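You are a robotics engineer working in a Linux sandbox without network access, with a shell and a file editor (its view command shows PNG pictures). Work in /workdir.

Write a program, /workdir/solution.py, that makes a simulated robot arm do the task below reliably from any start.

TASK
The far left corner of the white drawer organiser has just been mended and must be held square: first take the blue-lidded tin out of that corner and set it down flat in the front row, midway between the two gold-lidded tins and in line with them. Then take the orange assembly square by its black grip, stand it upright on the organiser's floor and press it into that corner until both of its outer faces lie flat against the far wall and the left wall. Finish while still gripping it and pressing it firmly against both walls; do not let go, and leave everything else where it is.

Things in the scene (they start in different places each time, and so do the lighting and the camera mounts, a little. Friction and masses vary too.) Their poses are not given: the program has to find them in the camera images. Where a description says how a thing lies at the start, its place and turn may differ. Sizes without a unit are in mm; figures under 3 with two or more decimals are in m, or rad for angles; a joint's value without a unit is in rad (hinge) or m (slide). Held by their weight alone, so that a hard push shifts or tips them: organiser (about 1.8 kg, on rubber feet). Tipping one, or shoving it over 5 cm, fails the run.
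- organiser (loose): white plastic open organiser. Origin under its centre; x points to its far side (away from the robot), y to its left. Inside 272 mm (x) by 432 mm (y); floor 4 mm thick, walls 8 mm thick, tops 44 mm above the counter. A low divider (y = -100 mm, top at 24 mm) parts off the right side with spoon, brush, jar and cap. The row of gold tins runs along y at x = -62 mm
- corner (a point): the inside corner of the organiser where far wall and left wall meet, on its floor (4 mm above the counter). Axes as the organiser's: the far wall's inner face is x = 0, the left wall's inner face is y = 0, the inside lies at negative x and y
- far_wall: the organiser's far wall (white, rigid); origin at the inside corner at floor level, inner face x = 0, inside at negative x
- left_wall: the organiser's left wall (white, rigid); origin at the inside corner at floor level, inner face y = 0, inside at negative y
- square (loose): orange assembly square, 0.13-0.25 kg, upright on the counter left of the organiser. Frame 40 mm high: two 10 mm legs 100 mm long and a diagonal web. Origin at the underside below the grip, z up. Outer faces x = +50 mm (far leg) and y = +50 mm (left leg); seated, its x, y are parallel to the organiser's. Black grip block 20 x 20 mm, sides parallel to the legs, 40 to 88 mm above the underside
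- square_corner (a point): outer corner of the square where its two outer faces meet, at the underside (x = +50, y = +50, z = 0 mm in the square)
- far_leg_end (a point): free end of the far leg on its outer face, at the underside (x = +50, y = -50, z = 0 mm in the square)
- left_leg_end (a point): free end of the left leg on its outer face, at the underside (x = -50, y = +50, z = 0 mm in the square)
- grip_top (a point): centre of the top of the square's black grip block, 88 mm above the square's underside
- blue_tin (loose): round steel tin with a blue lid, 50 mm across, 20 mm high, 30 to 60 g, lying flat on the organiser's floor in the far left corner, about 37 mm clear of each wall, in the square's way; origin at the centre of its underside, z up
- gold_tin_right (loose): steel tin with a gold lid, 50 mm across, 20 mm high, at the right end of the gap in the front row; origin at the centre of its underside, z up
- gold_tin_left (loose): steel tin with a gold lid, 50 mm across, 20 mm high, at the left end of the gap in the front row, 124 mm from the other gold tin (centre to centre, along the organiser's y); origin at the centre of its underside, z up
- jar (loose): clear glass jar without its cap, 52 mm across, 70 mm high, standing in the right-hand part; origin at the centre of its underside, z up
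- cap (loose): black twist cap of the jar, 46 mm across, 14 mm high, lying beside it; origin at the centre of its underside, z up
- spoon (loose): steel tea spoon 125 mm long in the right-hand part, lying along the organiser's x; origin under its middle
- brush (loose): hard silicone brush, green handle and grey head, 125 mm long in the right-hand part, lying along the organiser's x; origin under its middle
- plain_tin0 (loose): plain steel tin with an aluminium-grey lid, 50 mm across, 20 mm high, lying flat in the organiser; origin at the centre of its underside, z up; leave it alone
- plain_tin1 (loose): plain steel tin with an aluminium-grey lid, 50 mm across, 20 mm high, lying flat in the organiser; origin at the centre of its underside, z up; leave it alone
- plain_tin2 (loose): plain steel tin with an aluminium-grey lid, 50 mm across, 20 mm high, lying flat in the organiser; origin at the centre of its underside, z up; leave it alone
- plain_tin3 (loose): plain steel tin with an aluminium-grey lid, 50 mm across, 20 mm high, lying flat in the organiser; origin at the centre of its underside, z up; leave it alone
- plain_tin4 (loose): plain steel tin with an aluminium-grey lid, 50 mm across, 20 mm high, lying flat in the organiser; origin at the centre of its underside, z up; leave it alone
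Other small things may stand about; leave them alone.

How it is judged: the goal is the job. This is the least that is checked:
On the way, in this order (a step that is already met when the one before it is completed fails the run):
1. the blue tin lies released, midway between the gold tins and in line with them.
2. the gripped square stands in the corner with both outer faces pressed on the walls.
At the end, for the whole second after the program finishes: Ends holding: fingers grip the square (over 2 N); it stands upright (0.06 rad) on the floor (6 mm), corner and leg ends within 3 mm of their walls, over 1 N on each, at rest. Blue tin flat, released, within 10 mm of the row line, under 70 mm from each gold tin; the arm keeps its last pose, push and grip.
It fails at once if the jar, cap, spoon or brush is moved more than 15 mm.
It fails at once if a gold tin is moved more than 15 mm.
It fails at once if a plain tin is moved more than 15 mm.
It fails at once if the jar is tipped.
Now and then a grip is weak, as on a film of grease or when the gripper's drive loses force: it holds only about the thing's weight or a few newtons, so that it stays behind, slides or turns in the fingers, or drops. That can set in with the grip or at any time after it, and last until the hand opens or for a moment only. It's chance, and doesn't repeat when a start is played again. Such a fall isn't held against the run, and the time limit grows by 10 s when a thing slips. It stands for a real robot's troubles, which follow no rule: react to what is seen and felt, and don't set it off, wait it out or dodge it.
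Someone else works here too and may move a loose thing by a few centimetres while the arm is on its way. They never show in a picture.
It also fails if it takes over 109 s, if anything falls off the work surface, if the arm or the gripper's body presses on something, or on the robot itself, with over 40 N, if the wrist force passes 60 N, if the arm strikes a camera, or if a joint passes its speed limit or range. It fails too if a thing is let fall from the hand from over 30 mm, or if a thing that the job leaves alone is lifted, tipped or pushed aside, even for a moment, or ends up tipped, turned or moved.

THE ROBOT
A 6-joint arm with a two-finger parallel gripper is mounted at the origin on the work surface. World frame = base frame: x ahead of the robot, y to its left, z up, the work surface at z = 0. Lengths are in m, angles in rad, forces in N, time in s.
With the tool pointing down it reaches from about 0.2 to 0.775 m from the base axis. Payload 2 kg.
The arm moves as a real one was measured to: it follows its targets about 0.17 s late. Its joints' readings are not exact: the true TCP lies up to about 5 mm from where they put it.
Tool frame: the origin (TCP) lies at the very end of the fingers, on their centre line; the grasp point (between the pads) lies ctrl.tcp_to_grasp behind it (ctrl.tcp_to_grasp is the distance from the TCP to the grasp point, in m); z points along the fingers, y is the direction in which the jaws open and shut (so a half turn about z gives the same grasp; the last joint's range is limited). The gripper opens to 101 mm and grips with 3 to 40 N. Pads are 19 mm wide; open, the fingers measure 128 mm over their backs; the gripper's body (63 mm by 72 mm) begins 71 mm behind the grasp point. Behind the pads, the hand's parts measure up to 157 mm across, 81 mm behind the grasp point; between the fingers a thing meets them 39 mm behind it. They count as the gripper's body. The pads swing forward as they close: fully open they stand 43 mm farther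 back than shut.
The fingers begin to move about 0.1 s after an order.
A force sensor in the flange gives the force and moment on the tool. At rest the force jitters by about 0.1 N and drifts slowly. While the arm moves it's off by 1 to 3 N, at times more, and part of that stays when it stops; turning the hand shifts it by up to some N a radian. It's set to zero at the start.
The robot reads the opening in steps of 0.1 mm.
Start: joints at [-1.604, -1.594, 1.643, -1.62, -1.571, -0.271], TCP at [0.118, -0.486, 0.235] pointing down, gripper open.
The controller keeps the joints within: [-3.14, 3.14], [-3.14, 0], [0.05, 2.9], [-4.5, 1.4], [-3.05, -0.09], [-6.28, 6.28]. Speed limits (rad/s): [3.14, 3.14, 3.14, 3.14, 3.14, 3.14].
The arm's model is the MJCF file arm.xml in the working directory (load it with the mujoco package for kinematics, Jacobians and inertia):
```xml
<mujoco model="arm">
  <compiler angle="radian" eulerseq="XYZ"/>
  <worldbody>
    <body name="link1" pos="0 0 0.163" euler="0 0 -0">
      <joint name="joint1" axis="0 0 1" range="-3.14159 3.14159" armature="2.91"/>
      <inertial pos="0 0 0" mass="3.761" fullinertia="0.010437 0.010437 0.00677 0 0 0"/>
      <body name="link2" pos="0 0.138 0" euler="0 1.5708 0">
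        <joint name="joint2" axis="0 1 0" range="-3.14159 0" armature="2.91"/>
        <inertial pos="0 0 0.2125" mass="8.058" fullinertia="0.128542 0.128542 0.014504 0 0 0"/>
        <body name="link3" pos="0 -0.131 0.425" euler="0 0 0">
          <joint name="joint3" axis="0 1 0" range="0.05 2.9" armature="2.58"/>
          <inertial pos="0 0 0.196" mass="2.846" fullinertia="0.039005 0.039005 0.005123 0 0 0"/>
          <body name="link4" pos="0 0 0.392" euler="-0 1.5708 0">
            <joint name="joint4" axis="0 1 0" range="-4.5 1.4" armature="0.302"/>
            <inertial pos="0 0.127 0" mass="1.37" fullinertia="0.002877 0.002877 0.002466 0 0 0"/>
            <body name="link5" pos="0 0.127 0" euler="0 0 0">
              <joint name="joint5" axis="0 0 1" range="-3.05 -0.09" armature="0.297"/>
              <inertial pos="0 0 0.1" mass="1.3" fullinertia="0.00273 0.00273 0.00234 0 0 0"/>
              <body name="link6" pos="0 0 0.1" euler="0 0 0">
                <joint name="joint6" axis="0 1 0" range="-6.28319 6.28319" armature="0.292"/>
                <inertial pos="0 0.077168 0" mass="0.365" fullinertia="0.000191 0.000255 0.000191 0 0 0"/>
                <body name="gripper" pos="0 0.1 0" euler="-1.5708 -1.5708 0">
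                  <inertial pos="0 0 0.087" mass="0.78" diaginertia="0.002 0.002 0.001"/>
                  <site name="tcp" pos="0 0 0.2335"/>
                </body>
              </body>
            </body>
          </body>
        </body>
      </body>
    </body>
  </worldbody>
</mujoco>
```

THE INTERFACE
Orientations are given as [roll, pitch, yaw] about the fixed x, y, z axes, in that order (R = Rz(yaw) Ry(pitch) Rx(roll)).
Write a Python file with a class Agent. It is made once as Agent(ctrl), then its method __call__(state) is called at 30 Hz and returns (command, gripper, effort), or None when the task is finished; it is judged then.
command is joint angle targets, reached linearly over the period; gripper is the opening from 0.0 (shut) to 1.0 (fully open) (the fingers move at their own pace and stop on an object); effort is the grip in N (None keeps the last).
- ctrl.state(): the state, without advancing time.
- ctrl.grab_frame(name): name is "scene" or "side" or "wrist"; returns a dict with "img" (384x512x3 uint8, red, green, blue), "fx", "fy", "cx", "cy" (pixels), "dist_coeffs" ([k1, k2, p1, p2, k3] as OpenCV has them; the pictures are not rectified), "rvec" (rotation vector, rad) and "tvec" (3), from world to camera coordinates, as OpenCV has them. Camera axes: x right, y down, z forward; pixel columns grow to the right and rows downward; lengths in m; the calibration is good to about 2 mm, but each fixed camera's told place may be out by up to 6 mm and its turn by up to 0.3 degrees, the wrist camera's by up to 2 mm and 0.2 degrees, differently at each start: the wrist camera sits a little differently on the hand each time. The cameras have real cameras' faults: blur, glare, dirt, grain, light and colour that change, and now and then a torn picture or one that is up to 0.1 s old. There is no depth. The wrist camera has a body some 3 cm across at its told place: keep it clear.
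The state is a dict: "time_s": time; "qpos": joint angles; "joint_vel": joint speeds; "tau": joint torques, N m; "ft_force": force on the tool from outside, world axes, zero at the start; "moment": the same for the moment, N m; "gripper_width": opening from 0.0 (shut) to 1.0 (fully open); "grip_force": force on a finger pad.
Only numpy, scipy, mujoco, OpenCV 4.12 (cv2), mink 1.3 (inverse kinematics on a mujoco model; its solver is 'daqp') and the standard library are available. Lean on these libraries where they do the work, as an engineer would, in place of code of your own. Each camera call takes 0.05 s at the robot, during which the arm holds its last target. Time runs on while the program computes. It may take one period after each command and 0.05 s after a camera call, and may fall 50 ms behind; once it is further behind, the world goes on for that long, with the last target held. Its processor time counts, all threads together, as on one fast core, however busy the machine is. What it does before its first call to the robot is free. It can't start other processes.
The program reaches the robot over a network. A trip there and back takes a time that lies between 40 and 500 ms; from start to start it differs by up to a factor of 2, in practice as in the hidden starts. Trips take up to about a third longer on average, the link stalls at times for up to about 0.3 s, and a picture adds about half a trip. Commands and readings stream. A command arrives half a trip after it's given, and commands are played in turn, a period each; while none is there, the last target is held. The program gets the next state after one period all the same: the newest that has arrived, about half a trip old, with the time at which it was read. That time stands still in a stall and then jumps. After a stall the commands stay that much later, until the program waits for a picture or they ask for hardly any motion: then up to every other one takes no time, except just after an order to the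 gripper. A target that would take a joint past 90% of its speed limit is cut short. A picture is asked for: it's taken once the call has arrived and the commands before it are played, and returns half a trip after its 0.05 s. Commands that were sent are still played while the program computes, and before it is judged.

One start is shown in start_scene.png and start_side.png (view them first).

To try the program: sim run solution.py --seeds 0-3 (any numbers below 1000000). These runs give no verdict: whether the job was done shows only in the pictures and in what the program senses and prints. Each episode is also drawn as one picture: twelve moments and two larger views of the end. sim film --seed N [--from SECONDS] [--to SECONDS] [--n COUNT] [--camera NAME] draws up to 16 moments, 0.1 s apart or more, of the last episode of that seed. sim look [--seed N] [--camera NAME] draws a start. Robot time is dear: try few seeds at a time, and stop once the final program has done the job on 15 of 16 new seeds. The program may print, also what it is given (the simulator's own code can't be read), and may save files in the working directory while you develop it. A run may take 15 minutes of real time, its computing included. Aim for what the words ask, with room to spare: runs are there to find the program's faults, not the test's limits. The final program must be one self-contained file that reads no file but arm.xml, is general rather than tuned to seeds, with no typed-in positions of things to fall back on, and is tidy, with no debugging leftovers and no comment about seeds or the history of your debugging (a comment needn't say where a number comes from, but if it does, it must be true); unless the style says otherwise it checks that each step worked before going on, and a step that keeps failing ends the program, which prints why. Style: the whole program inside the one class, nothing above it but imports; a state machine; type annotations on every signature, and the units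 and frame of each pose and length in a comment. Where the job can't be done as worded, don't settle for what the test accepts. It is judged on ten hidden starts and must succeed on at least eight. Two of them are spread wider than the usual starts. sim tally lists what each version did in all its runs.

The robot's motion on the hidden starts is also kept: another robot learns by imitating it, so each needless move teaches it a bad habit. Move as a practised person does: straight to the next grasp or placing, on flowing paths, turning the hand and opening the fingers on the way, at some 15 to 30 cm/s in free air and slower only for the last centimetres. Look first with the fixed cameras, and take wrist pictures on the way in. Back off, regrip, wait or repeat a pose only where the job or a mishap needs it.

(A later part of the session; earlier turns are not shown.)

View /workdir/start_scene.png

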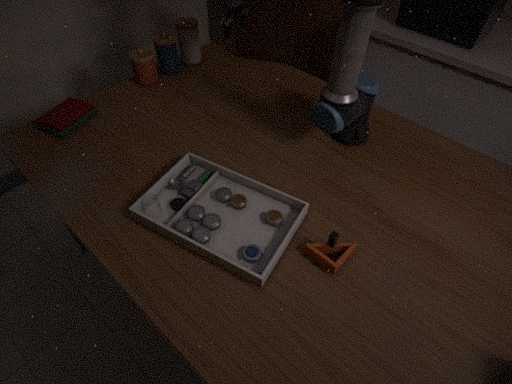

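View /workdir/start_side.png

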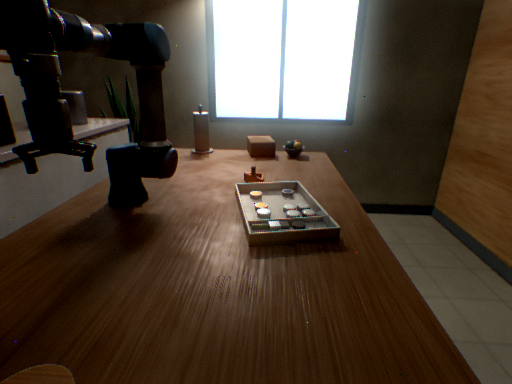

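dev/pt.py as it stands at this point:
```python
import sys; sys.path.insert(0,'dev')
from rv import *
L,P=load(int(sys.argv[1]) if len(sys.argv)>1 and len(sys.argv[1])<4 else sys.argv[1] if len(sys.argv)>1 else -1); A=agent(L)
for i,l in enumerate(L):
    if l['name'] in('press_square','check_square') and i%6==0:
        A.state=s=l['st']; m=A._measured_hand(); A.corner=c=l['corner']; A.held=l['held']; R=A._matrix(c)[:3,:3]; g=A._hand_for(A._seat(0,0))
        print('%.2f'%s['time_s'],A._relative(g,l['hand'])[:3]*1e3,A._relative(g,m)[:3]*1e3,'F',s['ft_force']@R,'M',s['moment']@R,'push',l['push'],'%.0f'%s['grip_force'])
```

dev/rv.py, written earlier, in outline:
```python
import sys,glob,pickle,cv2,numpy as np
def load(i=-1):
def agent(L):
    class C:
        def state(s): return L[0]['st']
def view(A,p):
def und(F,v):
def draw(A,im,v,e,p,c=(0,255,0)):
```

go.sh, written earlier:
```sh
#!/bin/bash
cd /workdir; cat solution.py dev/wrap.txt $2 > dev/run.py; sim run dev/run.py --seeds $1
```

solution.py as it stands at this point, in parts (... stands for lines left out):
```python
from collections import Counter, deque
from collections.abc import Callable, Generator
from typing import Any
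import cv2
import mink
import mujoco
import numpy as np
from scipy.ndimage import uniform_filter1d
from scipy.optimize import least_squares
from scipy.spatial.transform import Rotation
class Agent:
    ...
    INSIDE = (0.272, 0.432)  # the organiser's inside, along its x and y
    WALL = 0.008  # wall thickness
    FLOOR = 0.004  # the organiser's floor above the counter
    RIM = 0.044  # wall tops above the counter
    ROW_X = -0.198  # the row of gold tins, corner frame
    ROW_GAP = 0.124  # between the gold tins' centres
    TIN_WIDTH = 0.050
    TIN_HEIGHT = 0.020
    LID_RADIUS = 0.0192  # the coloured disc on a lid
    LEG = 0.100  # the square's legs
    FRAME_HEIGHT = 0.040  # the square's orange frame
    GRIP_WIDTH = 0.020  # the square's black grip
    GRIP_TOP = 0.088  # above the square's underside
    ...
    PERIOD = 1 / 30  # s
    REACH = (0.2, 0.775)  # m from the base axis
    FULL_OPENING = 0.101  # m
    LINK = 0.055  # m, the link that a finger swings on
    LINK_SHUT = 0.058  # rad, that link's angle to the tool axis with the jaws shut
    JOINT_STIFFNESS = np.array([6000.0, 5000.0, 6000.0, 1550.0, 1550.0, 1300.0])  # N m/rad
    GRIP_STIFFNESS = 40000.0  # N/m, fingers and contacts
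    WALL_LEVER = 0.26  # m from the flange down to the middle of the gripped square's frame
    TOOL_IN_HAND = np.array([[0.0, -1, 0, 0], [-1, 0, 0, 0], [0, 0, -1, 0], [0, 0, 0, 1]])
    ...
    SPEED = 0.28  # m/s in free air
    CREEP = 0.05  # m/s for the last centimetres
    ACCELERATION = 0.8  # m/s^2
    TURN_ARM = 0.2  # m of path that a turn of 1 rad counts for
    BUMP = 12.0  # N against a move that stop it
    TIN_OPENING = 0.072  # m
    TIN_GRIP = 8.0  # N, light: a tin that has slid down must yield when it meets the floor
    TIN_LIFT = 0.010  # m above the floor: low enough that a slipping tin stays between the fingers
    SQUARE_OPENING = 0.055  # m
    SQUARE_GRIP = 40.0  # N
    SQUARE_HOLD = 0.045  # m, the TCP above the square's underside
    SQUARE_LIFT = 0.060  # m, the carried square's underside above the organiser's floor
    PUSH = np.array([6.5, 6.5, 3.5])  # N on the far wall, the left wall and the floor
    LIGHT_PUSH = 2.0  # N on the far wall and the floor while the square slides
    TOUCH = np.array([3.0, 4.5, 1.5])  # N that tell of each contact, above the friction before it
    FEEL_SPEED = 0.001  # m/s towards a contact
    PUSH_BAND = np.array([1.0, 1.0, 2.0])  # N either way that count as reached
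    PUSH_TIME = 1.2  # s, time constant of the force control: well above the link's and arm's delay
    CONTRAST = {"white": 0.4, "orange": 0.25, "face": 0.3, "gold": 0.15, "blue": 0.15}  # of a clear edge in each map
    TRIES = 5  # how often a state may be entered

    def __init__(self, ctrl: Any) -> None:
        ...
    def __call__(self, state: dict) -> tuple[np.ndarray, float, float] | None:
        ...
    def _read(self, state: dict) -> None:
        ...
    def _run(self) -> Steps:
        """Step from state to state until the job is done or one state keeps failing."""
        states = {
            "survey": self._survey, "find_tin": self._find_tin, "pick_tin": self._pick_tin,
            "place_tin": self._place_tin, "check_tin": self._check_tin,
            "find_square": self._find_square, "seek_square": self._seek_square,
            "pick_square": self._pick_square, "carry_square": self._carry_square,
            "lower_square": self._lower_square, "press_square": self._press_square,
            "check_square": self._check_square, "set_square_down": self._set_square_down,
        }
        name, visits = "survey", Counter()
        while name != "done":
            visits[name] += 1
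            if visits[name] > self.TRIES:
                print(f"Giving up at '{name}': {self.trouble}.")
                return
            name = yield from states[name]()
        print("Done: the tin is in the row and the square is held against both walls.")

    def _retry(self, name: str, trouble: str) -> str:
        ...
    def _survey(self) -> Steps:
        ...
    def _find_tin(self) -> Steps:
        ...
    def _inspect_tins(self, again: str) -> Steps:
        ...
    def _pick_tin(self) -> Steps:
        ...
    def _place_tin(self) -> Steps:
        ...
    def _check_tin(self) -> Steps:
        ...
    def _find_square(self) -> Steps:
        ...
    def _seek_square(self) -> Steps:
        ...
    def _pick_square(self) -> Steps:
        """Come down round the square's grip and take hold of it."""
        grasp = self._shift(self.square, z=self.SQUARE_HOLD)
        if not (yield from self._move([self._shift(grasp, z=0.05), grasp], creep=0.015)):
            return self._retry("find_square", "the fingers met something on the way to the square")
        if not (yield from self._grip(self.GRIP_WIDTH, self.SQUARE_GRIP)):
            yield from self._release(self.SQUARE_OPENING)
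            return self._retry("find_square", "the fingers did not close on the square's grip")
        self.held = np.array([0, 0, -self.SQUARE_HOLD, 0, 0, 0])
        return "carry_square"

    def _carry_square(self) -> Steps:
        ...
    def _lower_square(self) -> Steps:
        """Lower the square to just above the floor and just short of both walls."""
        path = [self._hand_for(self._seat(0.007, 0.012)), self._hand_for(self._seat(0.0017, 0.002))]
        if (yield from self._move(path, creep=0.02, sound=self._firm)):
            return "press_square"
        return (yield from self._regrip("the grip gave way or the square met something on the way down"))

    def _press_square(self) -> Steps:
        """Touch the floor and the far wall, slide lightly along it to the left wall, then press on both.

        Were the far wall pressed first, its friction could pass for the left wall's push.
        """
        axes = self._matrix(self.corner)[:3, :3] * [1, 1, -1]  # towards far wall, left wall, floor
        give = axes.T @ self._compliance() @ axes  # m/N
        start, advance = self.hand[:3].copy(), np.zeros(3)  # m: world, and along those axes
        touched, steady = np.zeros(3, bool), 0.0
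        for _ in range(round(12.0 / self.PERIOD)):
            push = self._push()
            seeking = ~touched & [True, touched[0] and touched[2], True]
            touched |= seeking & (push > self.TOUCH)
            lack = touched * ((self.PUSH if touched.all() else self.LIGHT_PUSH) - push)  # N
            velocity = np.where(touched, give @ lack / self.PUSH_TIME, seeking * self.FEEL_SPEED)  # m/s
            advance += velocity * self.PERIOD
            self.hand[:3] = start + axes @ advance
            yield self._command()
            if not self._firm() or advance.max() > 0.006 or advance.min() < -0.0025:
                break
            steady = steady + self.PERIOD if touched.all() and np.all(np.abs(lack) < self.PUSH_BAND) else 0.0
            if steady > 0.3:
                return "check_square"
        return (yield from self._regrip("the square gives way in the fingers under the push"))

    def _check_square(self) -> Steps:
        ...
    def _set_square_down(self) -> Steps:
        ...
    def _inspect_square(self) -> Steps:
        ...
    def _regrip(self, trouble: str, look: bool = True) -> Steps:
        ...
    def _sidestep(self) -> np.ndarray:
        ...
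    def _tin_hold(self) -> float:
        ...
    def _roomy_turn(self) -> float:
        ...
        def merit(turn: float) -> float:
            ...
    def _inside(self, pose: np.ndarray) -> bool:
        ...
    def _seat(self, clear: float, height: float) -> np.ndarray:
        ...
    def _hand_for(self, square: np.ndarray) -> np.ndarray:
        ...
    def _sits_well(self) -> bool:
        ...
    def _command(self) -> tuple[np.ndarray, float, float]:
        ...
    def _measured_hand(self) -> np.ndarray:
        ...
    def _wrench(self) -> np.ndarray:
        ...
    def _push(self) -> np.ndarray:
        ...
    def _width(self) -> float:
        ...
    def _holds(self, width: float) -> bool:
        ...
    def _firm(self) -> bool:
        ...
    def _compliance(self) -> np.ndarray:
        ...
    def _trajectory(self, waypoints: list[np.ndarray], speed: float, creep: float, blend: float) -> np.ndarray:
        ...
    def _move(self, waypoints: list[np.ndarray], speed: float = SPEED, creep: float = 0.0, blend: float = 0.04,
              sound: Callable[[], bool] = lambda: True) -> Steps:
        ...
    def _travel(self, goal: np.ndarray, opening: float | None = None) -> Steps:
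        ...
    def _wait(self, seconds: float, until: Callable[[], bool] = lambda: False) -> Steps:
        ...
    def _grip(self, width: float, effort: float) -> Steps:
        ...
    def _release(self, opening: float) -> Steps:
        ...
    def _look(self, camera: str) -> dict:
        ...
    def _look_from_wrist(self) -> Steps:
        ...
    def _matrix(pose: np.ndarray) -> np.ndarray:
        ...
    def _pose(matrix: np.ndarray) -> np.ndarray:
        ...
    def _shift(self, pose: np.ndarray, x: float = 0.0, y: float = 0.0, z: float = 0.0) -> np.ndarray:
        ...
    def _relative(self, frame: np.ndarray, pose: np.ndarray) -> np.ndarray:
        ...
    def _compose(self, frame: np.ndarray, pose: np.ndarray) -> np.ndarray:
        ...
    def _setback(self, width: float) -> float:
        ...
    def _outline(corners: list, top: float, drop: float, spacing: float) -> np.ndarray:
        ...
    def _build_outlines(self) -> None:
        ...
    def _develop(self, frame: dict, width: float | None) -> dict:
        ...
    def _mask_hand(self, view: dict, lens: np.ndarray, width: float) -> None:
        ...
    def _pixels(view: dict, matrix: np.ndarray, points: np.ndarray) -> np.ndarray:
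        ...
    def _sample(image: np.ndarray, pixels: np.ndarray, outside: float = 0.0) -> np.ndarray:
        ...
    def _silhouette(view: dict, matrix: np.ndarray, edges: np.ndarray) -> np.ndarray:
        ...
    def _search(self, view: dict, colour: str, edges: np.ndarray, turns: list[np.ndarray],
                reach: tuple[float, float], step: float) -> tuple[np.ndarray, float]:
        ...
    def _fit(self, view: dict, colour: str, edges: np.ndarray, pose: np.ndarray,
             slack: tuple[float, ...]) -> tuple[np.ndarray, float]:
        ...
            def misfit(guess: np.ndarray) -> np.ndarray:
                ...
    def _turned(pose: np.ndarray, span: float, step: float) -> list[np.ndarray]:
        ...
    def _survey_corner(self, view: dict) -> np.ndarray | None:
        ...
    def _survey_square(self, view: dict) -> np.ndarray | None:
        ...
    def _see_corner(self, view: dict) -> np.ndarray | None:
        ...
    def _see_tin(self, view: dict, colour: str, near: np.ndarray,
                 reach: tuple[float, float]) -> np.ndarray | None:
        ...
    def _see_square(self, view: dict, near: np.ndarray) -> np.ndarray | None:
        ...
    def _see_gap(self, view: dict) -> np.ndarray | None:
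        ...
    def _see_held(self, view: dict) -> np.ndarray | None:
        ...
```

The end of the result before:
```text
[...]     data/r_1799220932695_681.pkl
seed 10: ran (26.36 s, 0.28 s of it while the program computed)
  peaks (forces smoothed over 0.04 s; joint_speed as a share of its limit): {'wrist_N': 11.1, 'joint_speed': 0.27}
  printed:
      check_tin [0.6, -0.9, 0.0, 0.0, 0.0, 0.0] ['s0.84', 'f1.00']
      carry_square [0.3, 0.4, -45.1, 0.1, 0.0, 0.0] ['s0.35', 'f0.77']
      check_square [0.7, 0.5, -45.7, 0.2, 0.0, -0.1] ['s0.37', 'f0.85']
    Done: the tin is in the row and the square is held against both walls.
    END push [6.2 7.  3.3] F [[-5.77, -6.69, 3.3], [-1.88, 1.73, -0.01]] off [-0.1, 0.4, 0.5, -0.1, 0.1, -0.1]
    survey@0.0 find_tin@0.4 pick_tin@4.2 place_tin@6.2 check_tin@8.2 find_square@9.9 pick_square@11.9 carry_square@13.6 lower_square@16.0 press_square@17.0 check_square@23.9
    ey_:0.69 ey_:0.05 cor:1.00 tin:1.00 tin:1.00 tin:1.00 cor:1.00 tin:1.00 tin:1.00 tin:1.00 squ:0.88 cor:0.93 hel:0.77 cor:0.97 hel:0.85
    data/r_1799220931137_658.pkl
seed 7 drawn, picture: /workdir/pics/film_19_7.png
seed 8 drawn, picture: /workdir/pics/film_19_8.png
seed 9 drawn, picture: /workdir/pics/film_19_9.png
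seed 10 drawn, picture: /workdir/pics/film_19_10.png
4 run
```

```bash
cd /workdir; python dev/pt.py -1 | awk 'NR%2==1'; python dev/pt.py -3 | awk 'NR%2==1'
```

View /workdir/pics/film_19_9.png

```text
17.44 [-1.57 -1.7   1.87] [-4.98 -4.78  8.8 ] F [ 0.4  -1.27 -2.32] M [-0.03 -0.02 -0.  ] push [-0.1   0.69  0.48] 35
17.85 [-1.17 -1.7   1.47] [-1.82 -1.78  1.73] F [-0.11 -0.52 -2.72] M [-0.02 -0.01 -0.01] push [0.04 0.39 0.01] 35
18.25 [-0.77 -1.7   1.07] [-1.38 -1.68  1.23] F [-0.2  -1.07 -1.84] M [-0.03  0.01 -0.01] push [0.13 0.63 0.64] 35
18.65 [-0.37 -1.7   0.67] [-0.98 -1.7   0.84] F [-0.35 -0.66 -1.95] M [-0.04  0.07 -0.02] push [0.19 0.55 0.67] 35
19.05 [-0.08 -1.63  0.48] [-0.84 -1.62  0.5 ] F [-4.52 -0.62  1.3 ] M [ 0.03  1.3  -0.11] push [4.14 0.34 3.69] 36
19.45 [-0.21 -1.23  0.56] [-0.74 -1.57  0.42] F [-7.43 -1.15  4.35] M [-0.13  2.32 -0.12] push [8.19 0.59 7.  ] 36
19.85 [-0.38 -0.83  0.62] [-0.77 -1.44  0.45] F [-6.   -2.78  2.49] M [-0.68  1.87 -0.11] push [6.78 2.44 5.17] 36
20.25 [-0.49 -0.43  0.65] [-0.81 -1.3   0.47] F [-4.04 -3.35  0.83] M [-0.97  1.32 -0.1 ] push [4.73 3.63 3.62] 36
20.65 [-0.55 -0.03  0.66] [-0.84 -0.78  0.43] F [-2.82 -2.58  0.43] M [-0.72  0.9  -0.11] push [3.22 2.89 2.96] 36
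21.05 [-0.57  0.37  0.68] [-0.85 -0.3   0.45] F [-2.27 -2.59  0.08] M [-0.61  0.71 -0.1 ] push [2.52 2.4  2.68] 36
21.45 [-0.58  0.77  0.69] [-0.86  0.12  0.48] F [-2.09 -2.15 -0.05] M [-0.56  0.61 -0.11] push [2.21 2.24 2.47] 36
21.85 [-0.58  1.17  0.7 ] [-0.88  0.57  0.46] F [-1.54 -2.16 -0.42] M [-0.51  0.58 -0.09] push [1.92 2.08 1.99] 36
22.25 [-0.58  1.57  0.7 ] [-0.87  0.94  0.49] F [-1.34 -2.05 -0.78] M [-0.5   0.56 -0.1 ] push [1.87 1.93 1.81] 36
22.65 [-0.57  1.97  0.69] [-0.87  1.12  0.47] F [-1.75 -3.29 -0.54] M [-0.99  0.61 -0.09] push [2.02 3.49 1.96] 36
23.05 [-0.48  2.16  0.72] [-0.83  1.22  0.51] F [-2.06 -5.85 -0.45] M [-1.67  0.7  -0.05] push [2.31 5.9  2.21] 36
23.45 [-0.33  2.13  0.75] [-0.81  1.19  0.48] F [-2.88 -6.97 -0.19] M [-1.97  1.   -0.05] push [3.28 7.16 2.31] 36
23.85 [-0.23  2.08  0.76] [-0.79  1.23  0.49] F [-3.93 -6.86  0.23] M [-1.98  1.35 -0.06] push [4.57 7.21 2.71] 36
24.25 [-0.17  2.04  0.77] [-0.74  1.2   0.49] F [-4.77 -6.57  0.34] M [-1.99  1.58 -0.07] push [5.42 7.18 2.94] 36
24.64 [-0.15  2.    0.77] [-0.74  1.12  0.53] F [-5.26 -6.75  0.73] M [-1.99  1.71 -0.07] push [5.95 7.26 3.21] 36
16.23 [-1.63 -1.7   1.93] [-5.45 -5.16 10.03] F [-0.48 -0.14 -2.32] M [-0.02 -0.01  0.01] push [0.2  0.12 0.07] 35
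16.62 [-1.23 -1.7   1.53] [-1.86 -1.74  1.82] F [-0.45 -1.15 -2.72] M [-0.02 -0.   -0.  ] push [ 0.15  0.52 -0.39] 35
17.02 [-0.83 -1.7   1.13] [-1.41 -1.68  1.25] F [-0.68 -1.26 -2.49] M [-0.02 -0.01 -0.  ] push [ 0.23  0.58 -0.06] 35
17.43 [-0.43 -1.7   0.73] [-1.02 -1.67  0.85] F [-0.55 -0.92 -2.35] M [-0.01 -0.01 -0.01] push [ 0.22  0.5  -0.14] 35
17.82 [-0.03 -1.7   0.33] [-0.64 -1.66  0.48] F [-1.49 -0.15 -0.91] M [ 0.04  0.26 -0.03] push [0.75 0.17 1.07] 35
18.23 [ 0.06 -1.47  0.38] [-0.49 -1.63  0.31] F [-6.88  0.52  4.11] M [ 0.17  1.83 -0.08] push [ 6.5  -0.6   6.11] 36
18.62 [-0.08 -1.07  0.47] [-0.52 -1.55  0.28] F [-6.66 -1.23  2.88] M [-0.25  1.83 -0.05] push [6.89 0.75 5.73] 36
19.02 [-0.19 -0.67  0.51] [-0.54 -1.33  0.34] F [-4.87 -2.01  1.42] M [-0.63  1.29 -0.07] push [4.94 2.27 3.98] 36
19.43 [-0.26 -0.27  0.52] [-0.57 -0.87  0.29] F [-3.1  -1.84 -0.17] M [-0.49  0.92 -0.08] push [3.3  1.88 2.56] 36
19.82 [-0.29  0.13  0.51] [-0.56 -0.47  0.37] F [-2.49 -1.52 -0.17] M [-0.42  0.74 -0.07] push [2.67 1.63 2.28] 36
20.23 [-0.32  0.53  0.49] [-0.59 -0.03  0.33] F [-2.79 -1.47 -0.78] M [-0.41  0.65 -0.06] push [2.51 1.51 1.64] 36
20.62 [-0.35  0.93  0.47] [-0.57  0.37  0.34] F [-2.28 -1.41 -0.73] M [-0.39  0.59 -0.07] push [2.31 1.49 1.84] 36
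21.02 [-0.36  1.33  0.46] [-0.59  0.75  0.34] F [-2.21 -1.74 -0.63] M [-0.38  0.56 -0.07] push [2.08 1.7  2.  ] 36
21.42 [-0.37  1.73  0.44] [-0.62  1.17  0.32] F [-2.29 -1.42 -0.89] M [-0.39  0.54 -0.07] push [2.09 1.48 1.76] 36
21.82 [-0.38  2.13  0.43] [-0.58  1.52  0.33] F [-2.01 -1.83 -1.  ] M [-0.54  0.52 -0.07] push [2.04 1.66 1.57] 36
22.23 [-0.39  2.53  0.4 ] [-0.6   1.58  0.29] F [-2.   -3.73 -1.3 ] M [-1.17  0.52 -0.04] push [1.88 3.85 1.32] 36
22.62 [-0.28  2.68  0.38] [-0.58  1.68  0.33] F [-2.27 -5.64 -0.88] M [-1.78  0.54 -0.01] push [1.96 6.06 1.43] 36
23.02 [-0.14  2.67  0.39] [-0.54  1.7   0.34] F [-3.62 -6.43 -0.18] M [-1.94  0.93 -0.02] push [3.32 6.92 2.13] 36
23.43 [-0.05  2.65  0.4 ] [-0.54  1.71  0.29] F [-4.68 -6.13  0.27] M [-1.91  1.28 -0.01] push [4.65 6.76 2.71] 36
23.82 [0.   2.64 0.41] [-0.51  1.68  0.35] F [-5.56 -6.29  0.63] M [-1.88  1.51 -0.02] push [5.51 6.71 3.15] 36
24.23 [0.02 2.63 0.42] [-0.48  1.67  0.34] F [-5.93 -6.1   0.55] M [-1.87  1.64 -0.02] push [6.05 6.67 3.21] 36
```

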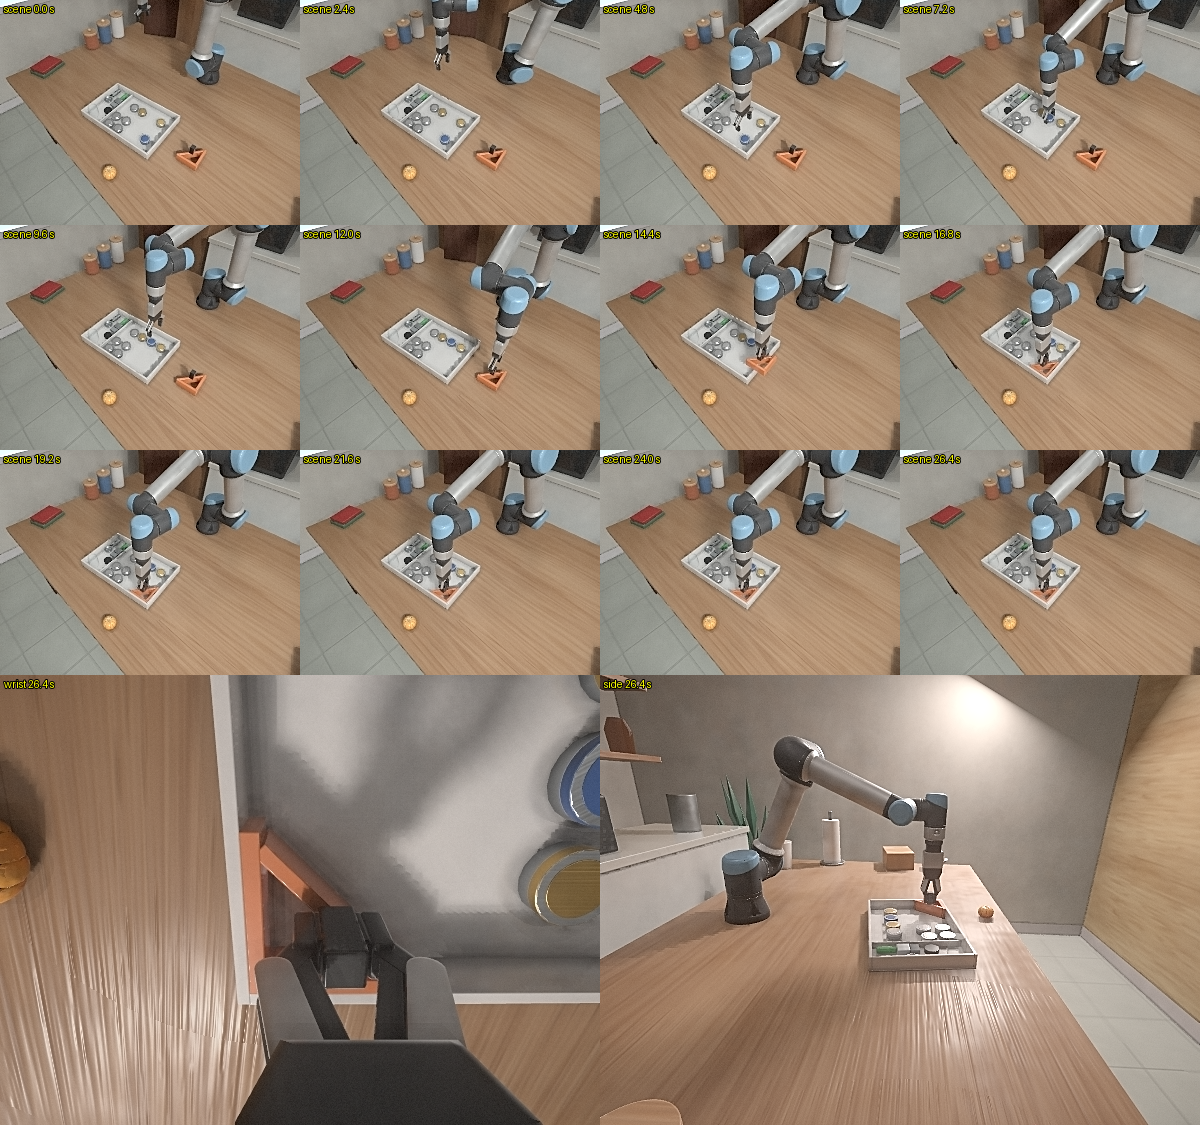

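```bash
cd /workdir; python - <<'E'
s=open('solution.py').read()
def rep(a,b):
    global s
    assert a in s,a
    s=s.replace(a,b)
rep('''        path = [self._hand_for(self._seat(0.007, 0.012)), self._hand_for(self._seat(0.0017, 0.002))]
''','''        path = [self._hand_for(self._seat(0.007, 0.012)),
                self._hand_for(self._shift(self._seat(0.0, 0.002), -0.0017, -0.0005))]
''')
rep('''            touched |= seeking & (push > self.TOUCH)
''','''            drag = 0.5 * max(push[0] + push[2], 0.0)  # N of friction allowed for along the far wall
            touched |= seeking & (push > self.TOUCH + [0.0, drag, 0.0])
''')
rep('TOUCH = np.array([3.0, 4.5, 1.5])  # N that tell of each contact, above the friction before it','TOUCH = np.array([2.5, 2.0, 1.5])  # N that tell of each of the three contacts')
open('solution.py','w').write(s)
E
mk(){ cat > dev/hook.txt <<E
def HOOK(s,r):
    h=s.__dict__.setdefault('H',{'n':0,'t':0})
    c=s._relative(s.corner,s.hand) if s.corner is not None else None
    if s.name=='place_tin' and $1 and h['t']<14 and c[0]<-0.09:
        h['t']+=1; return r[0],0.62,r[2]
    if s.name=='carry_square' and h['n']<7 and c[1]<$2 and c[2]>0.09:
        h['n']+=1; return r[0],0.26,r[2]
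    return r
E
}
mk True 0.02; dev/go.sh 7 dev/hook.txt; mk False 0.06; dev/go.sh 10 dev/hook.txt
```

```text
seed 7: ran (29.65 s, 0.15 s of it while the program computed)
  peaks (forces smoothed over 0.04 s; joint_speed as a share of its limit): {'wrist_N': 6.32, 'joint_speed': 0.47}
  printed:
    7.3 s: the tin slipped out of the fingers; going to 'find_tin'.
      check_tin [-0.2, -0.5, 0.0, 0.0, 0.0, 0.0] ['s0.82', 'f1.00']
    20.5 s: the square slipped out of the fingers; going to 'find_square'.
      find_square _see_square  None s0.33 s0.27 f0.42
    21.9 s: the square does not stand where it was expected; going to 'seek_square'.
      find_square _see_square  None s0.25 s0.19 f0.26
    24.4 s: the square does not stand where it was expected; going to 'seek_square'.
      find_square _see_square  None s0.24 s0.23 f0.00
    26.0 s: the square does not stand where it was expected; going to 'seek_square'.
      find_square _see_square  None s0.26 s0.24 f0.31
    27.7 s: the square does not stand where it was expected; going to 'seek_square'.
    Giving up at 'find_square': the square does not stand where it was expected.
    survey@0.0 find_tin@0.4 pick_tin@3.9 place_tin@5.8 find_tin@7.3 pick_tin@9.1 place_tin@11.0 check_tin@13.1 find_square@14.8 pick_square@17.0 carry_square@18.7 find_square@20.5 seek_square@21.9 find_square@22.3 seek_square@24.4 find_square@24.8 seek_square@26.0 find_square@26.4 seek_square@27.7
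    ey_:0.75 ey_:0.09 cor:1.00 tin:1.00 tin:1.00 tin:1.00 cor:1.00 tin:1.00 tin:1.00 tin:1.00 cor:1.00 tin:1.00 tin:1.00 tin:1.00 squ:0.98 squ:0.42 ey_:0.10 squ:0.26 ey_:0.08 squ:0.00 ey_:0.10 squ:0.31 ey_:0.09
    data/r_1799221060236_689.pkl
seed 7 drawn, picture: /workdir/pics/film_20_7.png
1 run
seed 10: ran (29.45 s, 0.12 s of it while the program computed)
  peaks (forces smoothed over 0.04 s; joint_speed as a share of its limit): {'wrist_N': 9.47, 'joint_speed': 0.27}
  printed:
      check_tin [0.6, -0.8, 0.0, 0.0, 0.0, -0.0] ['s0.84', 'f1.00']
    14.9 s: the square slipped out of the fingers; going to 'find_square'.
      carry_square [0.5, 0.3, -45.0, 0.1, 0.0, 0.1] ['s0.35', 'f0.77']
      check_square [0.7, 0.5, -45.7, 0.2, 0.0, -0.0] ['s0.37', 'f0.85']
    Done: the tin is in the row and the square is held against both walls.
    END push [6.3 6.9 3.6] F [[-6.03, -6.66, 3.56], [-1.85, 1.7, -0.1]] off [-0.1, 0.5, 0.4, -0.1, 0.1, -0.2]
    survey@0.0 find_tin@0.4 pick_tin@4.2 place_tin@6.1 check_tin@8.1 find_square@9.8 pick_square@11.8 carry_square@13.5 find_square@14.9 pick_square@16.4 carry_square@18.2 lower_square@20.2 press_square@21.2 check_square@27.0
    ey_:0.69 ey_:0.05 cor:1.00 tin:1.00 tin:1.00 tin:1.00 cor:1.00 tin:1.00 tin:1.00 tin:1.00 squ:0.88 squ:1.00 cor:0.93 hel:0.77 cor:0.97 hel:0.85
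    data/r_1799221142050_742.pkl
seed 10 drawn, picture: /workdir/pics/film_21_10.png
1 run
```

```bash
cd /workdir; sim film --seed 7 --from 19.8 --to 21.6 --n 8 --camera side; python - <<'E'
import sys; sys.path.insert(0,'dev')
from rv import *
L,P=load(-2); ims=[p['F']['img'] for p in P if p['name'] in('find_square','seek_square')][1:5]
cv2.imwrite('pics/a.png',cv2.resize(np.vstack([np.hstack(ims[:2]),np.hstack(ims[2:])])[...,::-1],None,fx=1.5,fy=1.5))
E
```

View /workdir/pics/a.png

View /workdir/pics/film_20_7.png

```text
picture: /workdir/pics/part_1_7.png
```

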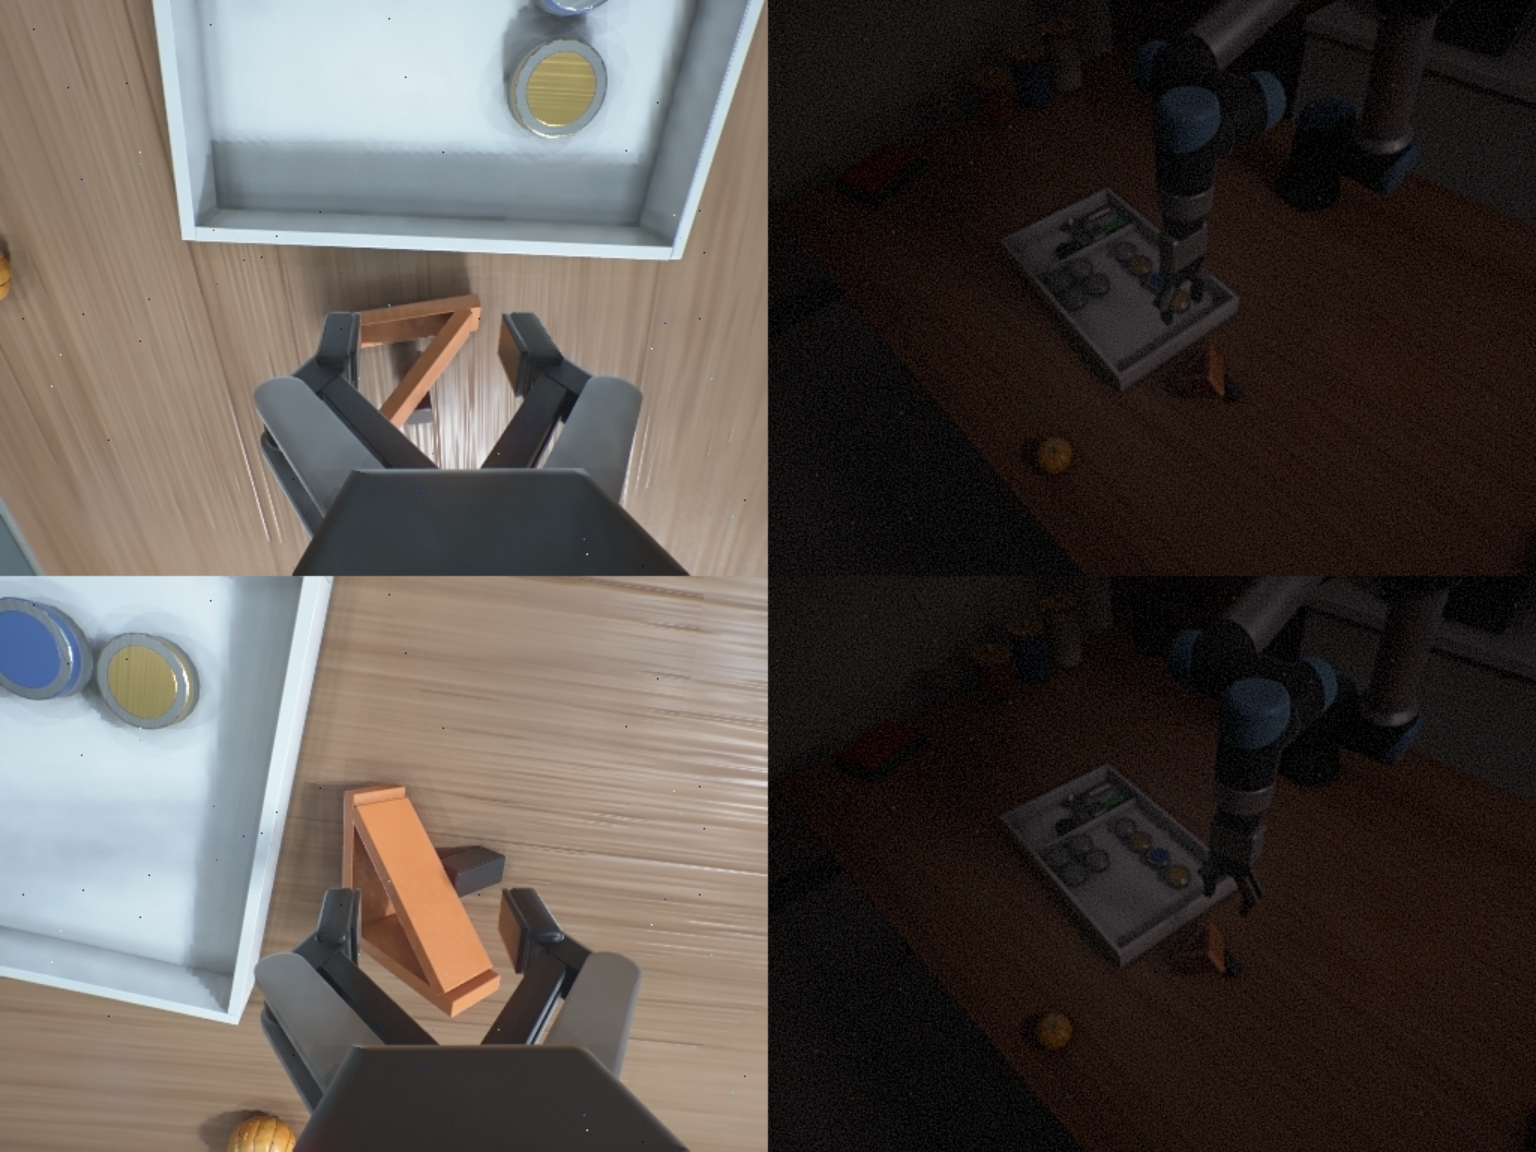

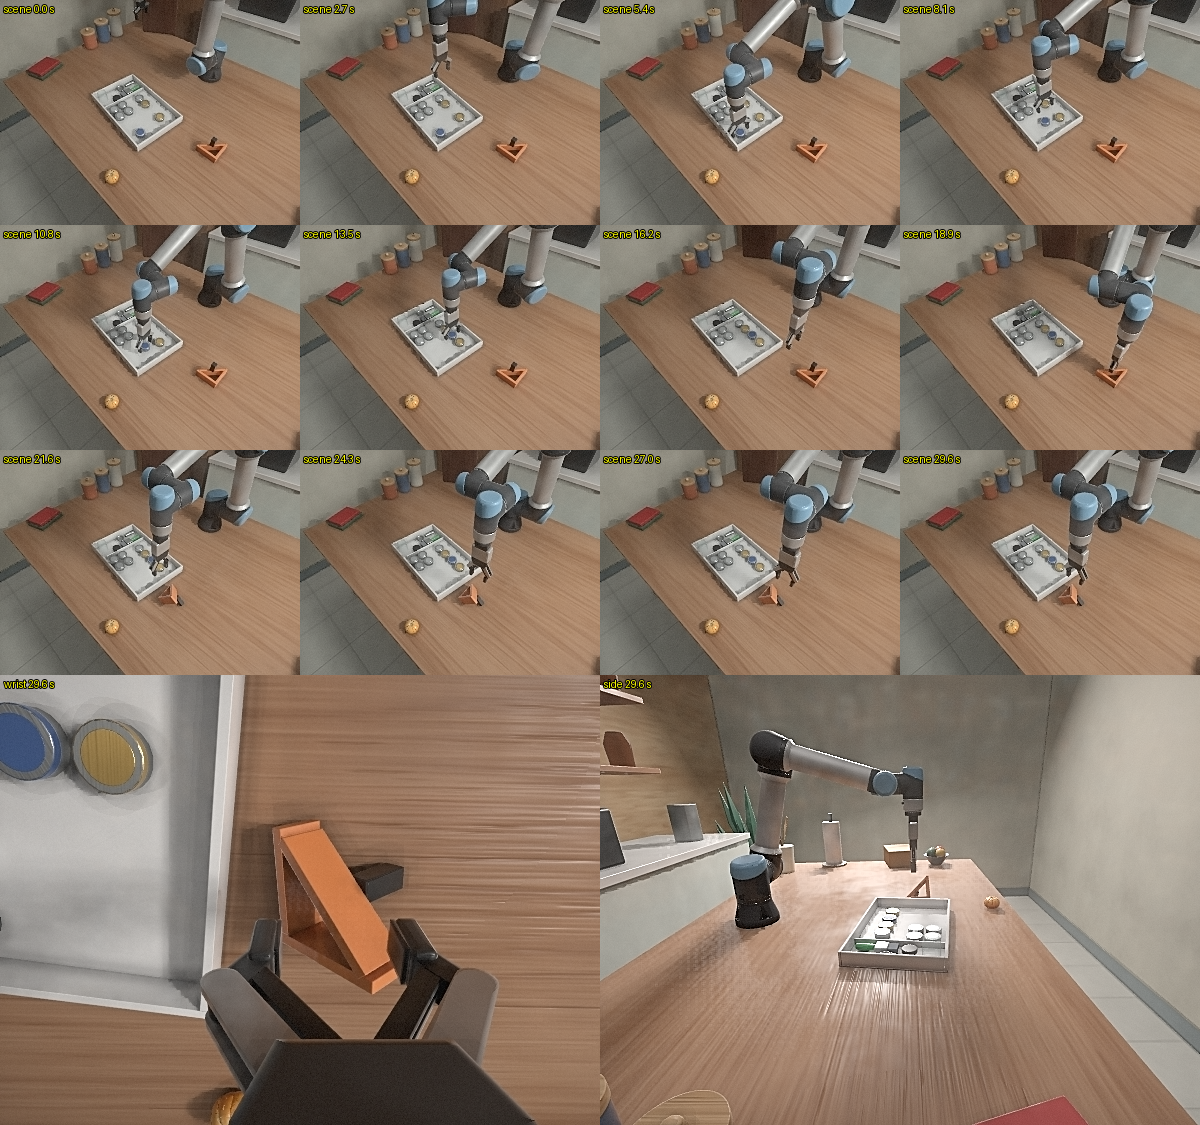

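```bash
cd /workdir; sed -i 's/the square does not stand where it was expected/the square is not seen standing upright where it should be/' solution.py
cat > dev/hook.txt <<'E'
def HOOK(s,r):
    h=s.__dict__.setdefault('H',{'on':None,'done':set(),'k':0})
    if s.name=='press_square': h['k']+=1
    for key,c in(('tin',s.name=='pick_tin' and s.opening<.05),('carry',s.name=='carry_square'),('press',h['k']>70)):
        if c and key not in h['done']: h['done'].add(key); h['on']=s.opening
    if h['on'] is not None and s.opening>h['on']+.005: h['on']=None
    return (r[0],r[1],3.0) if h['on'] is not None else r
E
dev/go.sh 11 dev/hook.txt
```

```text
seed 11: ran (41.68 s, 0.55 s of it while the program computed)
  peaks (forces smoothed over 0.04 s; joint_speed as a share of its limit): {'wrist_N': 9.44, 'joint_speed': 0.27}
  printed:
      check_tin [-1.9, -0.6, 0.0, 0.0, 0.0, 0.0] ['s0.85', 'f1.00']
      carry_square [-2.1, 0.7, -45.2, 0.4, 0.0, -0.0] ['s0.43', 'f0.77']
    17.8 s: the square does not hang firm and upright; going to 'set_square_down'.
      carry_square [-2.0, 0.1, -44.3, 0.8, -0.0, 0.0] ['s0.46', 'f0.74']
      press_square [-1.3, -0.6, -45.8, 0.0, 0.0, -0.1] ['s0.43', 'f0.91']
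    27.7 s: the square gives way in the fingers under the push; going to 'set_square_down'.
      carry_square [-1.9, 0.3, -45.0, 0.6, 0.0, 0.0] ['s0.47', 'f0.76']
      check_square [-1.3, 0.1, -45.5, 0.0, 0.0, -0.1] ['s0.43', 'f0.91']
    Done: the tin is in the row and the square is held against both walls.
    END push [6.3 6.8 3.5] F [[-5.86, -6.12, 3.52], [-1.97, 1.77, 0.04]] off [0.0, -0.2, 0.4, -0.1, 0.1, -0.1]
    survey@0.0 find_tin@0.4 pick_tin@4.0 place_tin@7.3 check_tin@9.4 find_square@11.1 pick_square@13.4 carry_square@15.1 set_square_down@17.8 find_square@19.5 pick_square@20.9 carry_square@22.5 lower_square@23.7 press_square@24.5 set_square_down@27.7 find_square@29.0 pick_square@30.4 carry_square@32.0 lower_square@33.2 press_square@34.0 check_square@39.3
    ey_:0.71 ey_:0.04 cor:1.00 tin:1.00 tin:1.00 tin:1.00 cor:1.00 tin:1.00 tin:1.00 tin:1.00 squ:0.91 cor:0.93 hel:0.77 squ:0.96 cor:1.00 hel:0.74 cor:1.00 hel:0.91 squ:0.97 cor:1.00 hel:0.76 cor:1.00 hel:0.91
    data/r_1799221288053_1049.pkl
seed 11 drawn, picture: /workdir/pics/film_22_11.png
1 run
```

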